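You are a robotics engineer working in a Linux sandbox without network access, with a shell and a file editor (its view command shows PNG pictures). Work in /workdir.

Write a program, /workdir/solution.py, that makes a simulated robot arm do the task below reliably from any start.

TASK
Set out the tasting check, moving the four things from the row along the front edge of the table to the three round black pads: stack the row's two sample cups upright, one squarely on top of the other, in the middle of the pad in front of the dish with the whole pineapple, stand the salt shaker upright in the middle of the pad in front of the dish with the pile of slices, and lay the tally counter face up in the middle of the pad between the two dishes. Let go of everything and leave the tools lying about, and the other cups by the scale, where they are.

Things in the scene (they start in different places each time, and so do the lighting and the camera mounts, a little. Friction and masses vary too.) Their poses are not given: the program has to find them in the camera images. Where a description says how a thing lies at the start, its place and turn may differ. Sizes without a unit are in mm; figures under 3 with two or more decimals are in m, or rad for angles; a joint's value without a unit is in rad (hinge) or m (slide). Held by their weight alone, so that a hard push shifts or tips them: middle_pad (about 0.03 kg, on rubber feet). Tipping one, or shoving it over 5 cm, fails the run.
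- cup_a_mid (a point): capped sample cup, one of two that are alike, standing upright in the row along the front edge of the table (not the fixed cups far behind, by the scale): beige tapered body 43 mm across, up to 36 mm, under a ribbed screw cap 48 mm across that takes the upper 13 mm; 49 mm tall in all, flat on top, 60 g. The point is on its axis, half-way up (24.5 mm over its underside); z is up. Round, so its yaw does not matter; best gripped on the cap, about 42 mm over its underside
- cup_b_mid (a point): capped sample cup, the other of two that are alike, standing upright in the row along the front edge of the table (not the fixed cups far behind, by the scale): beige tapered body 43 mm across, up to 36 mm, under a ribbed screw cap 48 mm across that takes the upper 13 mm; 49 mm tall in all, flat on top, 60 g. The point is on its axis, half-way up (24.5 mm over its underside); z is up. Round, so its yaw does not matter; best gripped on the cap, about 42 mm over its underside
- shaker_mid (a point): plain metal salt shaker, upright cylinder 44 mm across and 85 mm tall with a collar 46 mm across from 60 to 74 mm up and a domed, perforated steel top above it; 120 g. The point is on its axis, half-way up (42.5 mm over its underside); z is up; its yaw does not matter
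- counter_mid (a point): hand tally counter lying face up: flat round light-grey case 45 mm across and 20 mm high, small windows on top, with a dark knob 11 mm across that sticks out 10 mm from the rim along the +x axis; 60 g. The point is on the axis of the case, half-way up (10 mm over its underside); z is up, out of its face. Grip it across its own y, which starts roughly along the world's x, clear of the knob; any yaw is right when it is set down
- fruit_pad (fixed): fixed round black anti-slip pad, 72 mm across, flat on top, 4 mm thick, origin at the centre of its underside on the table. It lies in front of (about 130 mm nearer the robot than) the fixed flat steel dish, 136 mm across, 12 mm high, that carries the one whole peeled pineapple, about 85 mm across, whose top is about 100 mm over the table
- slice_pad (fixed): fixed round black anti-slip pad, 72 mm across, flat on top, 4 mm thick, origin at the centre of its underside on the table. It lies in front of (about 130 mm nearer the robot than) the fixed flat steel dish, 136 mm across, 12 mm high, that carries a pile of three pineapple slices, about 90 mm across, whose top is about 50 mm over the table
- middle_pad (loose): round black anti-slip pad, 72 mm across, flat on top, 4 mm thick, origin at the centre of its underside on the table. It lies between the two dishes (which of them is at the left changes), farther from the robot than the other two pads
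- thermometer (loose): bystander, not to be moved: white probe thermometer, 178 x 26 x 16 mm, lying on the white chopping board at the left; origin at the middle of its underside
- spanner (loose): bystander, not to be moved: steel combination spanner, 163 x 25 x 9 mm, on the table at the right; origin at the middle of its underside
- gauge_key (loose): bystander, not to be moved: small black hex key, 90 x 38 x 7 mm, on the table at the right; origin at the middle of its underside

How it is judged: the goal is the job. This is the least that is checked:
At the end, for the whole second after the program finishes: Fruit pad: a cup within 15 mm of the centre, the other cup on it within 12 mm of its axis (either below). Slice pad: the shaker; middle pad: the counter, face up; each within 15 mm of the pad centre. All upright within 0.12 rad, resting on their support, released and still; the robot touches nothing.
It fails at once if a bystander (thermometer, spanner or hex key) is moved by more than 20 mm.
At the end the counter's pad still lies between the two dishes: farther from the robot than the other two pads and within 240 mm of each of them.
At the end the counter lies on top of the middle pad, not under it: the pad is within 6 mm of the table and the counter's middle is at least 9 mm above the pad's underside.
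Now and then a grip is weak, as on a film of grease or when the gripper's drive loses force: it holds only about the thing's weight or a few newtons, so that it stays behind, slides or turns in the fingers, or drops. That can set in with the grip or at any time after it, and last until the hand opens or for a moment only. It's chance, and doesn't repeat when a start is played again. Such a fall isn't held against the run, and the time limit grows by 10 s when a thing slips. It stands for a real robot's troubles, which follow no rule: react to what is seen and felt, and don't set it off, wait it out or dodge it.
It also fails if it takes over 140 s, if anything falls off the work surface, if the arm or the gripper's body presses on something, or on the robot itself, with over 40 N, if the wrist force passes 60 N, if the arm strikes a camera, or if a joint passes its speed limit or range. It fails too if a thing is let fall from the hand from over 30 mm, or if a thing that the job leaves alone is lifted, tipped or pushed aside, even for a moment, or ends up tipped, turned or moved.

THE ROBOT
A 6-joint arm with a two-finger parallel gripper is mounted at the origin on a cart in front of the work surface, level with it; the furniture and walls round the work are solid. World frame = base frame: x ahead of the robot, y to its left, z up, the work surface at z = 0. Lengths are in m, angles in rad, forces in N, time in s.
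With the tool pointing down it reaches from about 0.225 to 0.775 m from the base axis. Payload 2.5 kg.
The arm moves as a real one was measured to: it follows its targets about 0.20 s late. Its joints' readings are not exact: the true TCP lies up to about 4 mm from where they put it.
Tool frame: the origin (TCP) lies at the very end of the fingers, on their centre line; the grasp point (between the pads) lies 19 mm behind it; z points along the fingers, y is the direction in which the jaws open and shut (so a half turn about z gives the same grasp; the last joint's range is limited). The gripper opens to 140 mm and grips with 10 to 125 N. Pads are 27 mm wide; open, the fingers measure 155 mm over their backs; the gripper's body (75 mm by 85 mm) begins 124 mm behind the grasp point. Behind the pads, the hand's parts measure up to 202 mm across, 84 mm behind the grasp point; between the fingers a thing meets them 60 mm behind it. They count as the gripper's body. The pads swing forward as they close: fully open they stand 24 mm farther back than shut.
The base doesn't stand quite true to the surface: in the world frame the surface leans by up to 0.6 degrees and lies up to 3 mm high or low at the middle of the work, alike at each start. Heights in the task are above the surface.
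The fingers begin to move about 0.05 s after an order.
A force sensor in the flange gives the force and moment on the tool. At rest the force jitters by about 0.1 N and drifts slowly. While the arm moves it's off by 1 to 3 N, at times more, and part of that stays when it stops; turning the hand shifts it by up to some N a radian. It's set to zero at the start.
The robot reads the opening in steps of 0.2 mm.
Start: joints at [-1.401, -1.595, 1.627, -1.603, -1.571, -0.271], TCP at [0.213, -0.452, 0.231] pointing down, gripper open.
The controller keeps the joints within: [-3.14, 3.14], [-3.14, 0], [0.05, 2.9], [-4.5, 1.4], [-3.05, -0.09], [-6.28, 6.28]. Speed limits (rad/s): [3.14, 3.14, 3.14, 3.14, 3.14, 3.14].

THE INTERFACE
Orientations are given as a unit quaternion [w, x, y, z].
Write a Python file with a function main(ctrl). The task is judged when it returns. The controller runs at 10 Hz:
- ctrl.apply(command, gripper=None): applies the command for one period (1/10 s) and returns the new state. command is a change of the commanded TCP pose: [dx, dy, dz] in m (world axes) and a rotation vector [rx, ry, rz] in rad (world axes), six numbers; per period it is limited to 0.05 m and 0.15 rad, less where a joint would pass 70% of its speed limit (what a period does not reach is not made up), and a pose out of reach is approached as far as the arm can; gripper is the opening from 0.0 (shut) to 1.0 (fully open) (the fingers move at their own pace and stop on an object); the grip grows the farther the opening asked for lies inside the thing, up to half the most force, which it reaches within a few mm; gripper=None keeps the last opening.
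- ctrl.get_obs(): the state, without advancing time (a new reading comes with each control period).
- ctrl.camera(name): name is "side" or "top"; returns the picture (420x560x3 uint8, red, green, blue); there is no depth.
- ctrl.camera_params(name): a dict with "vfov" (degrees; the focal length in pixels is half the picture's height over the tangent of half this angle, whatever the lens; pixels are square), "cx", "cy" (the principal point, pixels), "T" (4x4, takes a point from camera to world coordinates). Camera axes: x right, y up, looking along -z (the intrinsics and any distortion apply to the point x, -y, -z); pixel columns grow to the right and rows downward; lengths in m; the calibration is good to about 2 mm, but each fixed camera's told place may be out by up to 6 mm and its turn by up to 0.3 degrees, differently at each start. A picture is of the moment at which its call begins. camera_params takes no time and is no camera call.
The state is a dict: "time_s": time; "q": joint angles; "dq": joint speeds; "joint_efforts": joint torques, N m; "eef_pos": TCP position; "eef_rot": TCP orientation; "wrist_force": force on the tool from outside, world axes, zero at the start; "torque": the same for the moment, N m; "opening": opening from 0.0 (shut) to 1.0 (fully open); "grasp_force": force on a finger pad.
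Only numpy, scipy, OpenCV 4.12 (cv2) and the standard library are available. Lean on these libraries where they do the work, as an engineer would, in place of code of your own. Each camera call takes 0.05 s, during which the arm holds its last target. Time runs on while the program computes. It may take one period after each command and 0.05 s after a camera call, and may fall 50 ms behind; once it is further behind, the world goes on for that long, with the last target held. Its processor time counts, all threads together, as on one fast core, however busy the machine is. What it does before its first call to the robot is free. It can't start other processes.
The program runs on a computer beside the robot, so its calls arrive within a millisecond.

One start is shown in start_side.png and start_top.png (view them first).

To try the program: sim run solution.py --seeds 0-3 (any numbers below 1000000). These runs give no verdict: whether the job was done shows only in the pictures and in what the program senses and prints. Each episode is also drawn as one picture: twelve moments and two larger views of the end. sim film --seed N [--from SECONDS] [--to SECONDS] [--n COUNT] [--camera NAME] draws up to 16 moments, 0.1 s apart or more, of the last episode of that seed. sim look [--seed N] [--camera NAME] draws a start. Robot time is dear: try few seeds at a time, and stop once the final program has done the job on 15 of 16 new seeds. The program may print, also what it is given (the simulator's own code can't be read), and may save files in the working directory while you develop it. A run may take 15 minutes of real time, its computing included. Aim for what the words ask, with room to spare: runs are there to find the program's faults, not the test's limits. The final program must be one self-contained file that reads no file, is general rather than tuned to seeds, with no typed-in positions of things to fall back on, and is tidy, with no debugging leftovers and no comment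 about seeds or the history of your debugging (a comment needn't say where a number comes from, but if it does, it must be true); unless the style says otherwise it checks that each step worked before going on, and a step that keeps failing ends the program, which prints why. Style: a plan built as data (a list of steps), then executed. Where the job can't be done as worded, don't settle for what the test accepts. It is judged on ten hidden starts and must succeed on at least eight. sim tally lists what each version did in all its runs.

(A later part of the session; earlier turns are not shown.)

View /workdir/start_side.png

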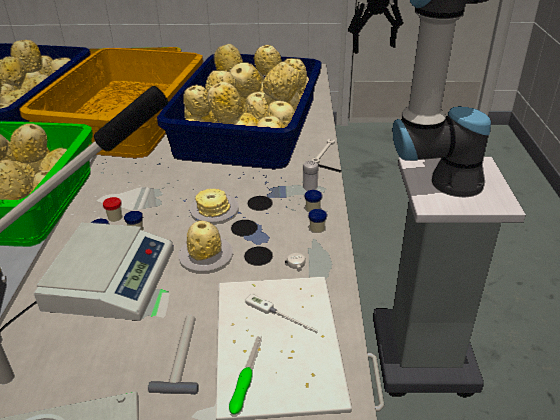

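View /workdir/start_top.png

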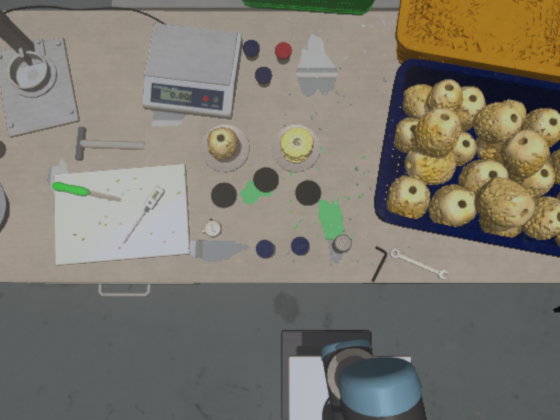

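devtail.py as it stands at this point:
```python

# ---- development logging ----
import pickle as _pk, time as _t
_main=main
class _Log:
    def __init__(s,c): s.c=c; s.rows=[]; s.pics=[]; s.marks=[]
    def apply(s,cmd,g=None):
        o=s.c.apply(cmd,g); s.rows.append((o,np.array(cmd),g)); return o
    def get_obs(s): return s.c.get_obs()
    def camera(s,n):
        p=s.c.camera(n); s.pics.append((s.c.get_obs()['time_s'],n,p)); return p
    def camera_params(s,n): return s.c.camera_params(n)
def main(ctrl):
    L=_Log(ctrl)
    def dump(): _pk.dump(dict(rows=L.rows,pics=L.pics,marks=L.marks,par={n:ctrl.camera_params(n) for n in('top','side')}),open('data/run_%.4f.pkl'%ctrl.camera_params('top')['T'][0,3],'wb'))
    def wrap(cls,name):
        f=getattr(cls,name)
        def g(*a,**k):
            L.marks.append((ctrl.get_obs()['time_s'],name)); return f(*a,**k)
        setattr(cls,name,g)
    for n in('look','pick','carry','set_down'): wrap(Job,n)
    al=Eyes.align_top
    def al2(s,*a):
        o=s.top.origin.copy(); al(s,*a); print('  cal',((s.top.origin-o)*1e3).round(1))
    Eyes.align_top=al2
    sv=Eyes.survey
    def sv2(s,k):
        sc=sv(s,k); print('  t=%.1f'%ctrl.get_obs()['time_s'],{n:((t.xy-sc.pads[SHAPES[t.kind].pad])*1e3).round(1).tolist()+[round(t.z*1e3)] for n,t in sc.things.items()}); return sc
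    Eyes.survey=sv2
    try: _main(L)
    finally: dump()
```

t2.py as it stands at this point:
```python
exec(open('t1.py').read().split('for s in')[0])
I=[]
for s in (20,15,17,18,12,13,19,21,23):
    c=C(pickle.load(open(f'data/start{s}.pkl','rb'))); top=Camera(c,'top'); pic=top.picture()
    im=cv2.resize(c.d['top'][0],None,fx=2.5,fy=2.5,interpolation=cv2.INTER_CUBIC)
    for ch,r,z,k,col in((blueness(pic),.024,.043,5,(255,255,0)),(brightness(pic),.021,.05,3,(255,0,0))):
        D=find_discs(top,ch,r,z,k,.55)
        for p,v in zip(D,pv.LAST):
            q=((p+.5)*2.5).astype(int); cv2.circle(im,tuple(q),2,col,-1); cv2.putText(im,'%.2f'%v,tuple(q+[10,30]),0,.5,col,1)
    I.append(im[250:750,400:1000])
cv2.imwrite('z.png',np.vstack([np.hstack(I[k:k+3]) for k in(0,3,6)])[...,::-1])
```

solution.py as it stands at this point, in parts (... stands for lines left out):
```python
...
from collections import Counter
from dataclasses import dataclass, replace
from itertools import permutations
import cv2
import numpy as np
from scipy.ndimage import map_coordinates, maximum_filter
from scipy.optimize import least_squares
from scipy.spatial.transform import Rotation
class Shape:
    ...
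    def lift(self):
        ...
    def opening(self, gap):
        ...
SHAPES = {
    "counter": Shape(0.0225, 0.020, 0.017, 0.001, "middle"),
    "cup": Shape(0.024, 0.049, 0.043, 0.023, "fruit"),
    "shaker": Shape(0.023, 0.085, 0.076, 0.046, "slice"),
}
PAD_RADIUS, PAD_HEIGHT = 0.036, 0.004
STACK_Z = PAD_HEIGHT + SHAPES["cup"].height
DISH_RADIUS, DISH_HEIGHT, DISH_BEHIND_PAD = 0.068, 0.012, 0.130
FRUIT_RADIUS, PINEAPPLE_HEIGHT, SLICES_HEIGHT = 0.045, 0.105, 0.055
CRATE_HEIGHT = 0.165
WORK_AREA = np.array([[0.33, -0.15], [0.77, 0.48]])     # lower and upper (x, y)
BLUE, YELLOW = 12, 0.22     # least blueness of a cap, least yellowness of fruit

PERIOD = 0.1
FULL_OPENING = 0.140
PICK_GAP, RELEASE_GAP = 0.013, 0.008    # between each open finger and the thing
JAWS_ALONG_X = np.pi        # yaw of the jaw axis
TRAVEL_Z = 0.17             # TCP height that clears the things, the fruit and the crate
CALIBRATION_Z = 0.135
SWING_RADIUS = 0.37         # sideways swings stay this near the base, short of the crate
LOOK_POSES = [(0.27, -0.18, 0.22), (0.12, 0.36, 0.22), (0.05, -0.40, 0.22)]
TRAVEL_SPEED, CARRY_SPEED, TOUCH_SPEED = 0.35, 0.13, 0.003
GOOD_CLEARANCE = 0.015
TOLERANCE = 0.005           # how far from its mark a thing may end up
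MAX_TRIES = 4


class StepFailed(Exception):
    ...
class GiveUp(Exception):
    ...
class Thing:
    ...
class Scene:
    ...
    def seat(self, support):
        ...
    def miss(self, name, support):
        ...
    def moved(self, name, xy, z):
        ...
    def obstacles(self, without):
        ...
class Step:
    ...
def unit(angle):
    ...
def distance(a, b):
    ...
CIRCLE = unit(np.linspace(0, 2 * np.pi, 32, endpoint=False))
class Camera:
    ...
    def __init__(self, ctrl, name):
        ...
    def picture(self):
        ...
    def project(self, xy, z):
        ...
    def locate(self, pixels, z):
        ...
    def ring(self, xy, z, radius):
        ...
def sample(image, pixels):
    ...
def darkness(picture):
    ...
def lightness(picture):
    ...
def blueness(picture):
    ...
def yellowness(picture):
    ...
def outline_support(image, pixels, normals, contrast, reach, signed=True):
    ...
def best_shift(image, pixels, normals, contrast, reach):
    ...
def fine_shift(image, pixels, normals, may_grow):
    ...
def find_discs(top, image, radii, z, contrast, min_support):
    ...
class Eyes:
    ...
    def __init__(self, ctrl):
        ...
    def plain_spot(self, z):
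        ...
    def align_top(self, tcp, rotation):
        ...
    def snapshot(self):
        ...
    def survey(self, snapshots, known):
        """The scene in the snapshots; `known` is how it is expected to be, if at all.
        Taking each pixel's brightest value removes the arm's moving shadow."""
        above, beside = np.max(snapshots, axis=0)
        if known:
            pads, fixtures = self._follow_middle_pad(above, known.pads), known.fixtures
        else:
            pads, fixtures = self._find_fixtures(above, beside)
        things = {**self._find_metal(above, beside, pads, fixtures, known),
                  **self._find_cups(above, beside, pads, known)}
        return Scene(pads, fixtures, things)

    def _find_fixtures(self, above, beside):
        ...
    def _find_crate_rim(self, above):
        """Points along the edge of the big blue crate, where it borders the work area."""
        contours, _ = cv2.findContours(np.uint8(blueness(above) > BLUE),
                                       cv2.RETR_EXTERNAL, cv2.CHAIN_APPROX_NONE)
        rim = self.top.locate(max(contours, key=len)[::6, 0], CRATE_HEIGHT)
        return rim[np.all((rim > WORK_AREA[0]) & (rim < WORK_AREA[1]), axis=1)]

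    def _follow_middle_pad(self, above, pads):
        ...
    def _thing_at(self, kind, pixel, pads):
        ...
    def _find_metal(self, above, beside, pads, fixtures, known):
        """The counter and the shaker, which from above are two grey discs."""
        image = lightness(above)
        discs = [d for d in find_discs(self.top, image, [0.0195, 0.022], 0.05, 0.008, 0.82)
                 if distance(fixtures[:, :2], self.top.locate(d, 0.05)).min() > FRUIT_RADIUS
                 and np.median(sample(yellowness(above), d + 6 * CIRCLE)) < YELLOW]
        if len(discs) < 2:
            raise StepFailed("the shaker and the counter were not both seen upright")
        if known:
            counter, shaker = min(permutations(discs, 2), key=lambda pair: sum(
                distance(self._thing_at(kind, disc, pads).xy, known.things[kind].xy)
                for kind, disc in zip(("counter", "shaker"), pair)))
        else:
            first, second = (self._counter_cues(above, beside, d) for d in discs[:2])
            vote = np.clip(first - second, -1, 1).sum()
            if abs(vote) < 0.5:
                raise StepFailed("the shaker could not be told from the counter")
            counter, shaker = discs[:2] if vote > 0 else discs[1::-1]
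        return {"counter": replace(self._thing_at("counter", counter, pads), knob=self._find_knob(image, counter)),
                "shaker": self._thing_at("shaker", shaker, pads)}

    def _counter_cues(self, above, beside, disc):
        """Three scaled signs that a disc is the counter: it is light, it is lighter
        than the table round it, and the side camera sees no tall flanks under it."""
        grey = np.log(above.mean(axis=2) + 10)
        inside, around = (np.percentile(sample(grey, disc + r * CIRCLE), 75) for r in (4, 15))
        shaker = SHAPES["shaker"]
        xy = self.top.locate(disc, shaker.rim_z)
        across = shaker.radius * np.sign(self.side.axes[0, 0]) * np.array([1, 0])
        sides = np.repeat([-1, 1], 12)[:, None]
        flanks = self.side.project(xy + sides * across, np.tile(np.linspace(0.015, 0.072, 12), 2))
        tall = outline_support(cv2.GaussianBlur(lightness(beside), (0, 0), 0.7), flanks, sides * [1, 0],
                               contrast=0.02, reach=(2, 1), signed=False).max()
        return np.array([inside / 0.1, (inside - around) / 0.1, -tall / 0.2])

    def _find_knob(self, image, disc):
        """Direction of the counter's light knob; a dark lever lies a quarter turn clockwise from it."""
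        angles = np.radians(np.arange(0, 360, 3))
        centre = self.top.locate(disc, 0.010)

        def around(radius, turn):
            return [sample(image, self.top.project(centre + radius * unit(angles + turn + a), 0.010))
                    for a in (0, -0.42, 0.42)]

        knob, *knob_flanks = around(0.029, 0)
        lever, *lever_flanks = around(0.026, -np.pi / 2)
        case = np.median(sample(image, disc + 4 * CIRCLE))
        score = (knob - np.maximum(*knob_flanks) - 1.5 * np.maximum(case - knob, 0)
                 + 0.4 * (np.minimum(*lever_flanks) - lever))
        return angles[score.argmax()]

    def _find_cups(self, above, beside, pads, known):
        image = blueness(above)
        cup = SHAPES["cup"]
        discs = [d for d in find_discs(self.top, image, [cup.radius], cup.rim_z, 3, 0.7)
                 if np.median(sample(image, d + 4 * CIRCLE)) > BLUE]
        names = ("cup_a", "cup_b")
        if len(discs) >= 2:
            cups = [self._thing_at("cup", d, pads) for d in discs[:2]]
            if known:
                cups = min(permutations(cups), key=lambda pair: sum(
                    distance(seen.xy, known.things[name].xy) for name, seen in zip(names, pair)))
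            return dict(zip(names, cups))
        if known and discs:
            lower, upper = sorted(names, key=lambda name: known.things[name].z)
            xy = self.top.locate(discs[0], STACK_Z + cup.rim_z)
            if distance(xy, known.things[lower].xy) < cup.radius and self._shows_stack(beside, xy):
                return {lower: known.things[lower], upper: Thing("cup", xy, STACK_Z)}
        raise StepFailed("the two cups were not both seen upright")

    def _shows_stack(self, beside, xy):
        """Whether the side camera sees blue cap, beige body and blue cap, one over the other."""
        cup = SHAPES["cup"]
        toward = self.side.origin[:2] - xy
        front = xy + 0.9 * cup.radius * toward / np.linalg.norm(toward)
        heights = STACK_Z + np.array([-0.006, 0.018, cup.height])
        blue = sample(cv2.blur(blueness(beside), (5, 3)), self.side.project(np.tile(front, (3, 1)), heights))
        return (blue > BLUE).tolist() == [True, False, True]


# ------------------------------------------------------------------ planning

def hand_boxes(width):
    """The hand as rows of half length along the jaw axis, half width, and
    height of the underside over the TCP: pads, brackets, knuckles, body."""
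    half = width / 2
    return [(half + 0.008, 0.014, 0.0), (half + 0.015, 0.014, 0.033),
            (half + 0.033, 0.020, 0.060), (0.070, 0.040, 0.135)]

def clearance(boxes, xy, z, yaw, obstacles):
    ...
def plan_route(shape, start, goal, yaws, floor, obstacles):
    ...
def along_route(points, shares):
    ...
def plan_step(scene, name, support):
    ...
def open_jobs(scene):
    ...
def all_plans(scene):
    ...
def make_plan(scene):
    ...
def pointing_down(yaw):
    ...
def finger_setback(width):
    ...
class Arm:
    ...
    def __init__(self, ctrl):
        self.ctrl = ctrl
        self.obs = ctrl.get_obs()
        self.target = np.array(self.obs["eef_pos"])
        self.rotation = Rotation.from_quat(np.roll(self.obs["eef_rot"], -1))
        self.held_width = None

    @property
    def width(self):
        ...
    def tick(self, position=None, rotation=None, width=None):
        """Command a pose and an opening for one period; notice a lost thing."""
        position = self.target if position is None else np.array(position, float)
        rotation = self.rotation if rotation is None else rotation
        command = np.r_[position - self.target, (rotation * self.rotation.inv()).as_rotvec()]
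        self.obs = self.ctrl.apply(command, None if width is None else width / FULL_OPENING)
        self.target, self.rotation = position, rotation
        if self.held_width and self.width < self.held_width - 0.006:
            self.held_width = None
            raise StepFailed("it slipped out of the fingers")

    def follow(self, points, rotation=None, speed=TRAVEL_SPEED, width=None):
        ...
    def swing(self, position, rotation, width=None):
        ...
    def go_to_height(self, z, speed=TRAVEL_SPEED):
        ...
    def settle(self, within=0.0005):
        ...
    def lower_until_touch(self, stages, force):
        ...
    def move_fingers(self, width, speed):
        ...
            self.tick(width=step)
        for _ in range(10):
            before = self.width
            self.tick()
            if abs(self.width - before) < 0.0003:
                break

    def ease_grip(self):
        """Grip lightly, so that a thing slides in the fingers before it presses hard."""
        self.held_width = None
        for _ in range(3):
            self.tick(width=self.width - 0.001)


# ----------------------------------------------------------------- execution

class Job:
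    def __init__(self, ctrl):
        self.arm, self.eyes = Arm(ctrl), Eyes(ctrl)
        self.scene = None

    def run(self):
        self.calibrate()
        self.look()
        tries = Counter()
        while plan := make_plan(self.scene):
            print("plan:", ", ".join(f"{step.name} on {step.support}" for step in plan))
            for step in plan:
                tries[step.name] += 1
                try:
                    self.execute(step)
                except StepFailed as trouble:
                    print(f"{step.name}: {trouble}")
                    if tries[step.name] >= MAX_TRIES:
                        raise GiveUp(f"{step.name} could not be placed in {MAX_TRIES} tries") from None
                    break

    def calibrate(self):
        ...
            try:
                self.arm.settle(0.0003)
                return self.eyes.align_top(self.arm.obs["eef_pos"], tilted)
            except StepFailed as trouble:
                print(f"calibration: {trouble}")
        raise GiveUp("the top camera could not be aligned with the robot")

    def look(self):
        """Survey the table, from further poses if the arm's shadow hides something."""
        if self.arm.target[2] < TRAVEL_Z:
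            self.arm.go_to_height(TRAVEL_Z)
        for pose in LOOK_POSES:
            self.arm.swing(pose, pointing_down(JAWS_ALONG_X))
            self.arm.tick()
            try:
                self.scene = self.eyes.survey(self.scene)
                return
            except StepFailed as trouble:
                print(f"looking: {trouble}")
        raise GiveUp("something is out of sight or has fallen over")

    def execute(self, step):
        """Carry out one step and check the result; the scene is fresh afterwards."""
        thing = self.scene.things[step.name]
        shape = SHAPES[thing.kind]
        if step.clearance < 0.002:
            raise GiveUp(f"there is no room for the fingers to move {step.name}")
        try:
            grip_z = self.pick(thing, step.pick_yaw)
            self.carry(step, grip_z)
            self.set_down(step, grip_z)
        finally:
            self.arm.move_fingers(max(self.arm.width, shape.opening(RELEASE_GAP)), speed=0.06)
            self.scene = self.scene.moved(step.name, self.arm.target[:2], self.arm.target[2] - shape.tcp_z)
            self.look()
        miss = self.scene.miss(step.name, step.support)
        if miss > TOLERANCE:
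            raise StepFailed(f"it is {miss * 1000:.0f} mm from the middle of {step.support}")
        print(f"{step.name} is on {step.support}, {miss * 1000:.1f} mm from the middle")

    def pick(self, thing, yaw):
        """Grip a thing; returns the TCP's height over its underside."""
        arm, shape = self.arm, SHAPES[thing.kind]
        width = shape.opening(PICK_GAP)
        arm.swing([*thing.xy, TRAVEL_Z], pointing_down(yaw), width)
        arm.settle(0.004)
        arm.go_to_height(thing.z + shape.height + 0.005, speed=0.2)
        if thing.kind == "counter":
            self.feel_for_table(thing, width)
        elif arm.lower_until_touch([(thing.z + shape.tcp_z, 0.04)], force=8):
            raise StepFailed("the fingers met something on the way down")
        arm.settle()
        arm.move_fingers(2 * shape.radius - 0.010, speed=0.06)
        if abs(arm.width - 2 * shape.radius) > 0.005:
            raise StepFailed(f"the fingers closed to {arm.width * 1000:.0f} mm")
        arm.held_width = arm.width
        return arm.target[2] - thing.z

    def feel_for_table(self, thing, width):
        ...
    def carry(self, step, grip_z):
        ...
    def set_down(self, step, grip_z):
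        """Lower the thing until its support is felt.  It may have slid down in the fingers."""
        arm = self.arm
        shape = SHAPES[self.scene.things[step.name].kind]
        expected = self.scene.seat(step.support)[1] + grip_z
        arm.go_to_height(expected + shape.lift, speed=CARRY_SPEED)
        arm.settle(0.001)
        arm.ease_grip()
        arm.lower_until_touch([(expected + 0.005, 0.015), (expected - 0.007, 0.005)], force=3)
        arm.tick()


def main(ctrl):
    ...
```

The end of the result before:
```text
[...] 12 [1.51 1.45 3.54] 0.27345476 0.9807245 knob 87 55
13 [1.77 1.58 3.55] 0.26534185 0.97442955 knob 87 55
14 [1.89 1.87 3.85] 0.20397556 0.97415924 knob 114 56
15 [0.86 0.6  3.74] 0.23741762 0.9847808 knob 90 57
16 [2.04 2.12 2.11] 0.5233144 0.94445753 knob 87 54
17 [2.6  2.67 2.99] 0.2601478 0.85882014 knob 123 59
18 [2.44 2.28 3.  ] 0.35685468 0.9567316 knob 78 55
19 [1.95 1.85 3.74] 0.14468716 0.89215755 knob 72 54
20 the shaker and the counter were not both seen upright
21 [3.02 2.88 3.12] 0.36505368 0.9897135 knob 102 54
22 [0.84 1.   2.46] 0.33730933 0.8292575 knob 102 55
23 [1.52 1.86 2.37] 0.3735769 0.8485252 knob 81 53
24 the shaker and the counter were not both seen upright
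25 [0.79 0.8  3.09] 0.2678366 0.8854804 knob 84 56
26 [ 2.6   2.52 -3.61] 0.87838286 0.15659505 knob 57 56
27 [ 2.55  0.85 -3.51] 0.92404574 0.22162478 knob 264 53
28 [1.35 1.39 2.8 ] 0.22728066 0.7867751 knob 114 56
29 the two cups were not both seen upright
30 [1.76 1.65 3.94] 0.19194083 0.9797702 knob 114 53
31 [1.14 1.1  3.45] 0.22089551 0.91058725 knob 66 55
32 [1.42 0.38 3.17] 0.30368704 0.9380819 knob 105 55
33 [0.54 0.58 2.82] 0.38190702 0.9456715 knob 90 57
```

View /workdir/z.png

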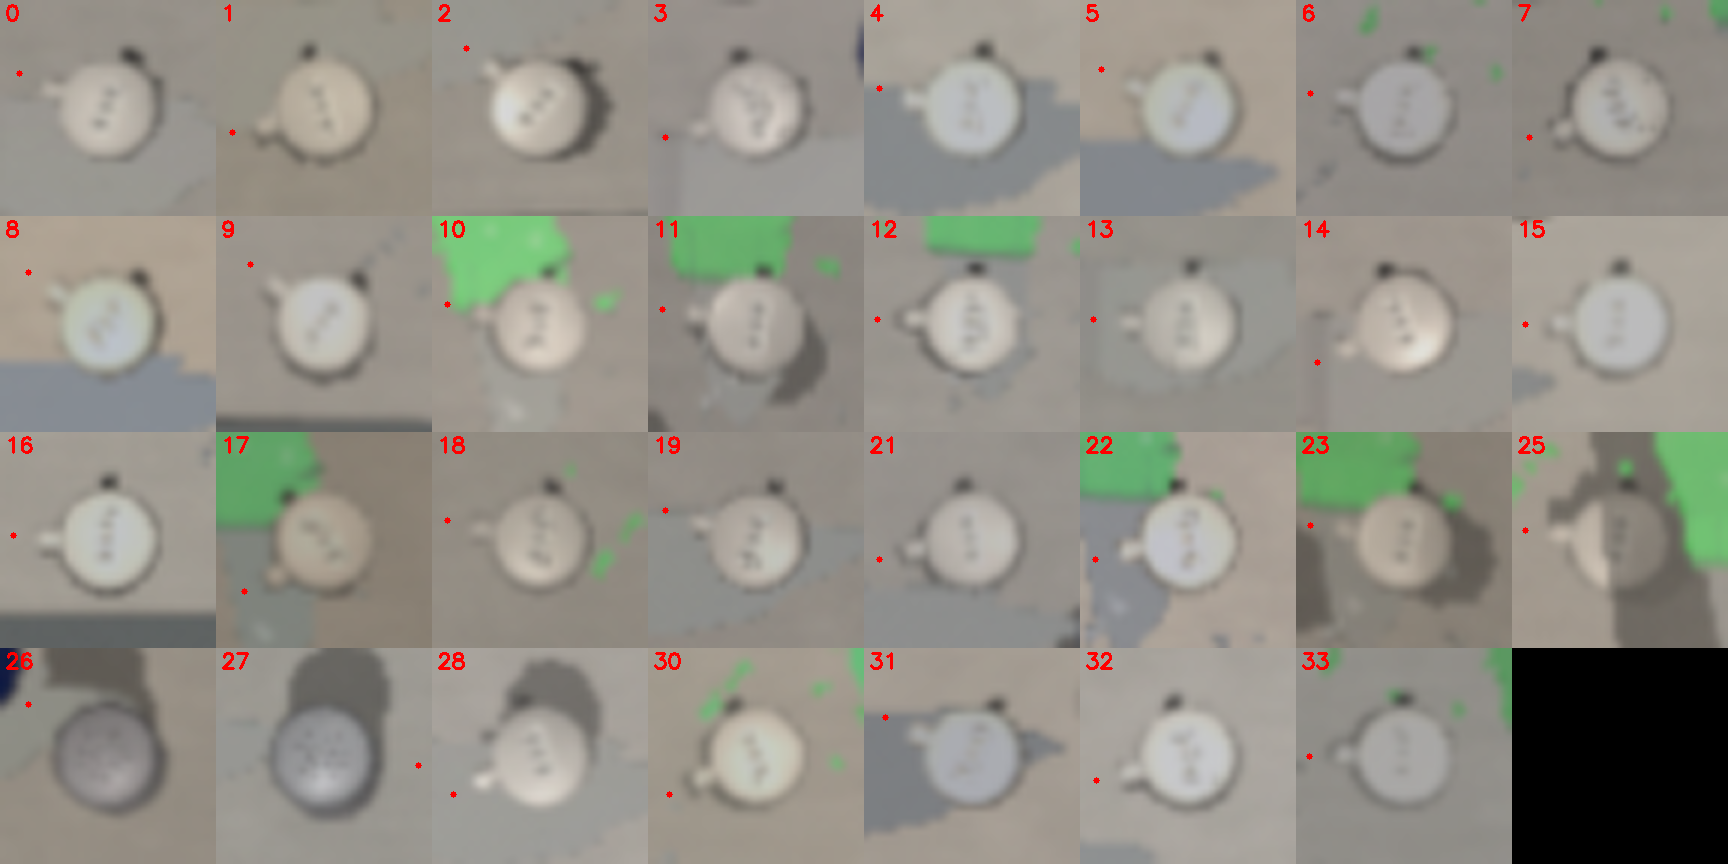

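```bash
cd /workdir; python3 - <<'E'
s=open('solution.py').read()
def rep(a,b):
    global s
    assert s.count(a)==1,a
    s=s.replace(a,b)
def between(a,b,new):
    global s
    i=s.index(a); j=s.index(b,i); s=s[:i]+new+s[j:]
between("            first, second = (self._counter_cues","            counter, shaker = discs[:2]",'''            tall = [self._tallness(beside, d) for d in discs[:2]]
            light = [np.median(sample(image, d + 4 * CIRCLE)) for d in discs[:2]]
            vote = tall[1] - tall[0] + np.clip(light[0] - light[1], -0.1, 0.1)
            if abs(vote) < 0.15:
                raise StepFailed("the shaker could not be told from the counter")
''')
rep('"""The counter and the shaker, which from above are two grey discs."""','"""The counter and the shaker: two grey discs, the counter low and lighter."""')
between("    def _counter_cues","    def _find_knob",'''    def _tallness(self, beside, disc):
        """How much of a shaker's two flanks the side camera sees under a disc."""
        shaker = SHAPES["shaker"]
        sides = np.repeat([[-1, 0], [1, 0]], 12, axis=0)
        flanks = self.side.project(self.top.locate(disc, shaker.rim_z) + shaker.radius * sides,
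                                   np.tile(np.linspace(0.015, 0.072, 12), 2))
        image = cv2.GaussianBlur(lightness(beside), (0, 0), 0.7)
        return outline_support(image, flanks, sides, contrast=0.02, reach=(2, 1), signed=False).max()

''')
# look poses and merging
rep("LOOK_POSES = [(0.27, -0.18, 0.22), (0.12, 0.36, 0.22), (0.05, -0.40, 0.22)]","LOOK_RIGHT, LOOK_LEFT, LOOK_FAR_RIGHT = (0.27, -0.18, 0.22), (0.12, 0.36, 0.22), (0.0, -0.38, 0.22)")
between("    def look(self)","    def execute",'''    def look(self, poses=(LOOK_RIGHT, LOOK_LEFT, LOOK_FAR_RIGHT), earlier=()):
        """Survey the table, from further poses if the arm's shadow hides something."""
        snapshots = list(earlier)
        if self.arm.target[2] < TRAVEL_Z:
            self.arm.go_to_height(TRAVEL_Z)
        for pose in poses:
            self.arm.swing(pose, pointing_down(JAWS_ALONG_X))
            self.arm.tick()
            snapshots.append(self.eyes.snapshot())
            try:
                self.scene = self.eyes.survey(snapshots, self.scene)
                return
            except StepFailed as trouble:
                print(f"looking: {trouble}")
        raise GiveUp("something is out of sight or has fallen over")

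''')
rep('''        self.calibrate()
        self.look()
''','''        at_start = self.eyes.snapshot()
        self.calibrate()
        self.look((LOOK_LEFT, LOOK_RIGHT, LOOK_FAR_RIGHT), earlier=[at_start])
''')
# grip handling
between("\n    def ease_grip","\n\n# ----------------------------------------------------------------- execution","")
rep("        arm.ease_grip()\n","")
rep("[(expected + 0.005, 0.015), (expected - 0.007, 0.005)]","[(expected + 0.006, 0.012), (expected - 0.007, 0.005)]")
rep("self.held_width = None\n\n    @property","self.least_width = 0.0      # while holding: a smaller opening means the thing is gone\n\n    @property")
rep('''        if self.held_width and self.width < self.held_width - 0.006:
            self.held_width = None
''','''        if self.least_width and self.width < self.least_width:
''')
rep('''        arm.move_fingers(2 * shape.radius - 0.010, speed=0.06)
        if abs(arm.width - 2 * shape.radius) > 0.005:
            raise StepFailed(f"the fingers closed to {arm.width * 1000:.0f} mm")
        arm.held_width = arm.width
''','''        arm.move_fingers(shape.opening(-0.007), speed=0.06)
        if not shape.opening(-0.005) < arm.width < shape.opening(0.002):
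            raise StepFailed(f"the fingers closed to {arm.width * 1000:.0f} mm")
        arm.least_width = shape.opening(-0.005)
''')
rep('''        finally:
            self.arm.move_fingers(''','''        finally:
            self.arm.least_width = 0.0
            self.arm.move_fingers(''')
open('solution.py','w').write(s)
E
sed -i 's/def sv2(s,k):/def sv2(s,sn,k):/; s/sc=sv(s,k)/sc=sv(s,sn,k)/' devtail.py
python3 - <<'E'
import pickle,numpy as np
from solution import *
d=pickle.load(open('data/start29.pkl','rb')); p=d['top'][0].astype('f4')
print(p[262:288:2,330]); print(blueness(p)[262:290:2,316:346:2].astype(int))
E
```

```text
[[150. 147. 136.]
 [159. 152. 141.]
 [160. 152. 141.]
 [160. 154. 143.]
 [161. 154. 143.]
 [119. 114. 106.]
 [113. 108. 101.]
 [114. 109. 101.]
 [113. 108. 101.]
 [110. 105.  99.]
 [ 88.  86.  81.]
 [108. 107. 101.]
 [108. 107. 100.]]
[[-19 -18 -18 -19 -18 -16 -17 -14 -12 -17 -18 -17 -18 -18 -18]
 [-19 -19 -18 -19 -17 -14 -18 -18 -17 -18 -18 -18 -18 -18 -18]
 [-18 -19 -18 -19 -18 -19 -18 -19 -18 -18 -18 -18 -18 -17 -18]
 [-18 -17 -17 -18 -18 -18 -18 -17 -18 -18 -18 -18 -18 -19 -18]
 [-12 -12 -13 -13 -13 -16 -18 -18 -18 -17 -18 -18 -18 -18 -18]
 [-13 -13 -13 -11 -13 -12 -12 -13 -15 -17 -16 -18 -18 -18 -18]
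 [-12 -13 -13 -12 -12 -12 -12 -12 -12 -12 -12 -12 -13 -16 -16]
 [-12 -12 -13 -12 -13 -12 -13 -13 -12 -12 -12 -13 -12 -12 -13]
 [-12 -13 -13 -13 -12 -12 -12 -12 -13 -12 -13 -12 -12 -12 -12]
 [-12 -12 -13 -12 -13 -12 -12 -11 -12 -12 -12 -12 -11 -12 -13]
 [ -7  -7  -7  -6  -7  -7  -7  -7  -7  -7  -7  -8  -8  -8  -8]
 [ -7  -7  -7  -7  -7  -6  -7  -7  -6  -7  -7  -7  -7  -7  -7]
 [ -7  -7  -7  -7  -7  -6  -7  -8  -7  -7  -7  -7  -7  -7  -8]
 [ -7  -6  -6  -6  -6  -6  -6  -7  -7  -7  -7  -7  -8  -7  -7]]
```

```bash
cd /workdir; python3 - <<'E'
import pickle,numpy as np,glob
from solution import *
np.set_printoptions(linewidth=200)
d=pickle.load(open('data/start29.pkl','rb')); p=d['top'][0].astype('f4')
print(p[238:260:2,328]); print(blueness(p)[236:262:2,316:342:2].astype(int))
class C:
    def camera(s,n): return d[n][0]
    def camera_params(s,n): return d[n+'_p']
top=Eyes(C()).top; T=[];F=[]
for f in sorted(glob.glob('looks/*.png')):
    pic=cv2.imread(f)[...,::-1].astype('f4'); im=blueness(pic)
    D=find_discs(top,im,[.024],.043,3,.6)
    v=[(round(float(np.median(sample(im,q+4*CIRCLE)))),round(float(np.median(sample(im,q+6*CIRCLE)-sample(im,q+12*CIRCLE)))),round(float(outline_support(im,*top.ring(top.locate(q,.043),.043,.024),3,(1,1)).max()),2)) for q in D]
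    v.sort(reverse=True); T+=v[:2]; F+=v[2:]
print(sorted(T)[:8],sorted(T,key=lambda a:a[2])[:5],sorted(F)[::-1][:8],sep='\n')
E
```

```text
[[126. 151. 120.]
 [131. 131. 125.]
 [ 72.  76.  88.]
 [ 75.  78.  88.]
 [ 77.  80.  89.]
 [ 78.  81.  90.]
 [ 80.  82.  91.]
 [ 83.  85.  93.]
 [ 78.  81.  90.]
 [ 76.  78.  90.]
 [108. 108. 106.]]
[[-18 -18 -26 -62 -64 -68 -70 -70 -72 -72 -67 -61 -19]
 [-16 -17 -16 -27 -27 -27 -31 -34 -35 -38 -38 -17 -18]
 [-13 -13 -17 -17 -13 -11  -6   1  -7 -11 -12 -17 -18]
 [-13 -13 -13 -13   0   8  12  14  14  11  -7 -17 -18]
 [-12 -13 -12  -5   8  10  10  12  14  15  14 -12 -19]
 [-12 -13 -11   6   9   9   9  11  12  14  15   4 -18]
 [-12 -12 -10   8   8   9   9  10  10  12  14  14 -16]
 [-12 -13  -9  10  10   9   9  10   9  10  13  13 -17]
 [-13 -12 -10   7  10  10   8  10  10  10  12   6 -18]
 [-12 -13 -12  -3  11  11   9  10  10  10  11  -6 -18]
 [-14 -14 -14 -12   0  10  12  11  10   9  -5 -18 -19]
 [-19 -18 -18 -19 -16  -8  -2  -1  -1 -10 -15 -18 -19]
 [-18 -18 -19 -18 -16 -14 -17 -12 -12 -15 -18 -18 -18]]
[(10, 28, 0.91), (13, 21, 0.87), (14, 31, 0.93), (15, 25, 0.87), (16, 32, 0.94), (16, 35, 0.93), (16, 37, 0.92), (18, 34, 0.91)]
[(13, 21, 0.87), (15, 25, 0.87), (23, 24, 0.89), (20, 31, 0.91), (18, 34, 0.91)]
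[(5, 51, 0.77), (4, 13, 0.71), (4, 13, 0.61), (2, 11, 0.6), (0, 17, 0.7), (0, 15, 0.68), (-1, 27, 0.66), (-4, 15, 0.78)]
```

```bash
cd /workdir; python3 - <<'E'
s=open('solution.py').read()
def rep(a,b):
    global s
    assert s.count(a)==1,a
    s=s.replace(a,b)
def between(a,b,new):
    global s
    i=s.index(a); j=s.index(b,i); s=s[:i]+new+s[j:]
rep("BLUE, YELLOW = 12, 0.22 ","BLUE, YELLOW = 5, 0.22  ")
rep('''        contours, _ = cv2.findContours(np.uint8(blueness(above) > BLUE),
                                       cv2.RETR_EXTERNAL, cv2.CHAIN_APPROX_NONE)
''','''        deep_blue = np.uint8(blueness(above) > 0.15 * above[..., 2])
        contours, _ = cv2.findContours(deep_blue, cv2.RETR_EXTERNAL, cv2.CHAIN_APPROX_NONE)
''')
rep('''        things = {**self._find_metal(above, beside, pads, fixtures, known),
                  **self._find_cups(above, beside, pads, known)}
        return Scene(pads, fixtures, things)
''','''        metal = self._find_metal(above, beside, pads, fixtures, known)
        return Scene(pads, fixtures, {**metal, **self._find_cups(above, beside, pads, metal, known)})
''')
rep("def _find_cups(self, above, beside, pads, known):","def _find_cups(self, above, beside, pads, metal, known):")
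rep('''                 if np.median(sample(image, d + 4 * CIRCLE)) > BLUE]
''','''                 if np.median(sample(image, d + 4 * CIRCLE)) > BLUE
                 and all(distance(self.top.locate(d, cup.rim_z), t.xy) > cup.radius for t in metal.values())]
''')
between("        heights = STACK_Z + np.array","\n\n# ------------------------------------------------------------------ planning",'''        heights = STACK_Z + np.array([[-0.006], [0.017], [cup.height]]) + np.linspace(-0.005, 0.005, 5)
        pixels = self.side.project(np.broadcast_to(front, (*heights.shape, 2)), heights)
        lower_cap, body, upper_cap = sample(cv2.blur(blueness(beside), (7, 1)), pixels)
        return min(lower_cap.max(), upper_cap.max()) > BLUE > np.median(body)
''')
open('solution.py','w').write(s)
E
python3 - <<'E'
import pickle,numpy as np,glob
from solution import *
np.set_printoptions(linewidth=200,precision=3,suppress=True)
class C:
    def camera(s,n): return d[n][0]
    def camera_params(s,n): return d[n+'_p']
for s in range(34):
    d=pickle.load(open(f'data/start{s}.pkl','rb')); e=Eyes(C())
    try: sc=e.survey([e.snapshot()],None); print(s,len(sc.fixtures),sc.fixtures[4:,1].max().round(3),sc.things['counter'].xy,round(np.degrees(sc.things['counter'].knob)),round(1e3*min(p.clearance for p in make_plan(sc))),end=' | ')
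    except StepFailed as x: print('\n',s,x)
print()
R=[e._find_crate_rim(cv2.imread(f)[...,::-1].astype('f4')) for f in glob.glob('looks/*.png')]
print(min(map(len,R)),max(map(len,R)),np.percentile([r[:,1].max() for r in R],[0,50,100]))
E
cat solution.py devtail.py > dev.py; sim run dev.py --seeds 187,117,177,3
```

```text
0 55 -0.045 [0.452 0.345] 69 17 | 1 58 -0.04 [0.4   0.336] 105 21 | 2 55 -0.045 [0.393 0.302] 51 17 | 3 54 -0.05 [0.464 0.353] 108 8 | 4 56 -0.043 [0.436 0.342] 78 15 | 5 54 -0.046 [0.463 0.305] 66 12 | 6 53 -0.05 [0.45  0.122] 81 21 | 7 54 -0.044 [0.427 0.106] 108 25 | 8 55 -0.049 [0.466 0.335] 57 26 | 9 54 -0.045 [0.388 0.193] 51 24 | 10 55 -0.044 [0.451 0.028] 78 27 | 11 57 -0.045 [0.427 0.026] 81 24 | 12 54 -0.042 [0.424 0.046] 87 26 | 13 55 -0.045 [0.428 0.352] 87 27 | 14 56 -0.04 [0.445 0.363] 114 27 | 15 56 -0.045 [0.459 0.24 ] 90 24 | 16 53 -0.051 [0.369 0.209] 87 26 | 17 60 -0.044 [0.447 0.013] 123 25 | 18 56 -0.04 [0.5   0.174] 78 25 | 19 56 -0.038 [0.439 0.329] 72 19 | 
 20 the shaker and the counter were not both seen upright
21 53 -0.041 [0.477 0.323] 102 25 | 22 54 -0.049 [0.441 0.004] 102 25 | 23 54 -0.048 [0.442 0.013] 81 23 | 
 24 the shaker and the counter were not both seen upright
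25 56 -0.039 [0.473 0.101] 84 26 | 26 56 -0.043 [0.434 0.162] 135 12 | 27 54 -0.05 [0.436 0.017] 66 21 | 28 56 -0.043 [0.442 0.343] 114 25 | 29 53 -0.047 [0.451 0.353] 99 26 | 30 54 -0.045 [0.472 0.121] 114 28 | 31 54 -0.054 [0.429 0.297] 66 24 | 32 53 -0.051 [0.478 0.245] 105 27 | 33 55 -0.053 [0.439 0.103] 90 27 | 
30 63 [-0.068 -0.046 -0.027]
seed 187: ran (74.45 s, 0.25 s of it while the program computed)
  peaks (forces smoothed over 0.04 s; joint_speed as a share of its limit): {'wrist_N': 9.62, 'joint_speed': 0.51}
  printed:
      cal [-4. -2.  0.]
      t=7.0 {'counter': [-271.5, -1.7, 0], 'shaker': [-195.6, -62.2, 0], 'cup_a': [-167.2, 110.4, 0], 'cup_b': [-200.5, 343.9, 0]}
    plan: counter on middle, cup_a on fruit, cup_b on cup_a, shaker on slice
      t=24.9 {'counter': [-0.6, 2.0, 4], 'shaker': [-195.6, -62.2, 0], 'cup_a': [-167.2, 110.4, 0], 'cup_b': [-200.5, 343.9, 0]}
    counter is on middle, 2.1 mm from the middle
      t=39.2 {'counter': [-0.6, 2.0, 4], 'shaker': [-195.7, -62.2, 0], 'cup_a': [2.1, 0.6, 4], 'cup_b': [-200.5, 343.9, 0]}
    cup_a is on fruit, 2.2 mm from the middle
      t=56.4 {'counter': [-0.6, 1.9, 4], 'shaker': [-195.7, -62.2, 0], 'cup_a': [2.1, 0.6, 4], 'cup_b': [4.6, 2.2, 53]}
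    cup_b is on cup_a, 2.9 mm from the middle
      t=73.1 {'counter': [-0.6, 2.0, 4], 'shaker': [0.3, 1.4, 4], 'cup_a': [2.1, 0.6, 4], 'cup_b': [4.6, 2.3, 53]}
    shaker is on slice, 1.5 mm from the middle
    done: the tasting check is set out
seed 117: ran (79.9 s, 0.2 s of it while the program computed)
  peaks (forces smoothed over 0.04 s; joint_speed as a share of its limit): {'wrist_N': 16.44, 'joint_speed': 0.62}
  printed:
      cal [ 5.5 -2.   0. ]
      t=6.9 {'counter': [-237.5, 134.1, 0], 'shaker': [-121.0, -214.3, 0], 'cup_a': [-134.0, 153.1, 0], 'cup_b': [-158.1, -36.4, 0]}
    plan: counter on middle, cup_b on fruit, cup_a on cup_b, shaker on slice
      t=24.7 {'counter': [-0.6, 0.1, 4], 'shaker': [-120.5, -215.6, 0], 'cup_a': [-134.0, 153.0, 0], 'cup_b': [-158.4, -36.1, 0]}
    counter is on middle, 0.6 mm from the middle
      t=37.3 {'counter': [-0.6, 0.1, 4], 'shaker': [-120.6, -214.9, 0], 'cup_a': [-134.0, 153.0, 0], 'cup_b': [-0.2, -0.2, 4]}
    cup_b is on fruit, 0.3 mm from the middle
      t=52.9 {'counter': [-0.6, 0.1, 4], 'shaker': [-120.5, -214.9, 0], 'cup_b': [-0.2, -0.2, 4], 'cup_a': [0.7, -0.5, 53]}
    cup_a is on cup_b, 1.0 mm from the middle
      t=61.7 {'counter': [-0.6, 0.1, 4], 'shaker': [-120.1, -214.3, 0], 'cup_b': [-0.2, -0.2, 4], 'cup_a': [0.7, -0.5, 53]}
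    shaker: it slipped out of the fingers
    plan: shaker on slice
      t=78.5 {'counter': [-0.6, 0.1, 4], 'shaker': [0.4, 0.4, 4], 'cup_b': [-0.2, -0.2, 4], 'cup_a': [0.8, -0.5, 53]}
    shaker is on slice, 0.6 mm from the middle
    done: the tasting check is set out
seed 177: ran (75.0 s, 0.4 s of it while the program computed)
  peaks (forces smoothed over 0.04 s; joint_speed as a share of its limit): {'wrist_N': 13.51, 'joint_speed': 0.53}
  printed:
      cal [-3.4  3.1  0. ]
      t=7.0 {'counter': [-200.0, 144.6, 0], 'shaker': [-124.1, 186.4, 0], 'cup_a': [-131.6, -192.5, 0], 'cup_b': [-156.4, -293.9, 0]}
    plan: counter on middle, cup_a on fruit, cup_b on cup_a, shaker on slice
      t=25.1 {'counter': [1.0, 1.5, 4], 'shaker': [-124.1, 186.4, 0], 'cup_a': [-131.6, -192.5, 0], 'cup_b': [-156.4, -294.0, 0]}
    counter is on middle, 1.8 mm from the middle
      t=40.5 {'counter': [1.0, 1.5, 4], 'shaker': [-124.1, 186.4, 0], 'cup_a': [1.9, -1.3, 4], 'cup_b': [-156.5, -294.0, 0]}
    cup_a is on fruit, 2.3 mm from the middle
      t=57.4 {'counter': [0.9, 1.5, 4], 'shaker': [-124.1, 186.4, 0], 'cup_a': [1.9, -1.3, 4], 'cup_b': [4.5, -0.7, 53]}
    cup_b is on cup_a, 2.6 mm from the middle
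      t=73.6 {'counter': [1.0, 1.5, 4], 'shaker': [1.3, 0.3, 4], 'cup_a': [1.9, -1.3, 4], 'cup_b': [4.6, -0.7, 53]}
    shaker is on slice, 1.3 mm from the middle
    done: the tasting check is set out
seed 3: ran (73.94 s, 0.54 s of it while the program computed)
  peaks (forces smoothed over 0.04 s; joint_speed as a share of its limit): {'wrist_N': 11.54, 'joint_speed': 0.51}
  printed:
      cal [1.7 6.  0. ]
      t=6.8 {'counter': [-173.6, 173.1, 0], 'shaker': [-113.3, 77.1, 0], 'cup_a': [-64.5, -81.6, 0], 'cup_b': [-104.5, -353.4, 0]}
    plan: cup_a on fruit, counter on middle, shaker on slice, cup_b on cup_a
      t=22.0 {'counter': [-173.6, 173.1, 0], 'shaker': [-113.3, 77.1, 0], 'cup_a': [0.7, 0.8, 4], 'cup_b': [-104.5, -353.4, 0]}
    cup_a is on fruit, 1.1 mm from the middle
      t=40.3 {'counter': [-0.4, 1.1, 4], 'shaker': [-113.3, 77.1, 0], 'cup_a': [0.7, 0.8, 4], 'cup_b': [-104.6, -353.4, 0]}
    counter is on middle, 1.1 mm from the middle
      t=55.3 {'counter': [-0.4, 1.1, 4], 'shaker': [0.0, 0.2, 4], 'cup_a': [0.7, 0.8, 4], 'cup_b': [-104.5, -353.4, 0]}
    shaker is on slice, 0.2 mm from the middle
      t=72.6 {'counter': [-0.4, 1.1, 4], 'shaker': [0.0, 0.2, 4], 'cup_a': [0.7, 0.8, 4], 'cup_b': [1.9, 1.9, 53]}
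    cup_b is on cup_a, 1.6 mm from the middle
    done: the tasting check is set out
seed 3 drawn, picture: /workdir/pics/film_42_3.png
seed 117 drawn, picture: /workdir/pics/film_42_117.png
seed 177 drawn, picture: /workdir/pics/film_42_177.png
seed 187 drawn, picture: /workdir/pics/film_42_187.png
4 run
```

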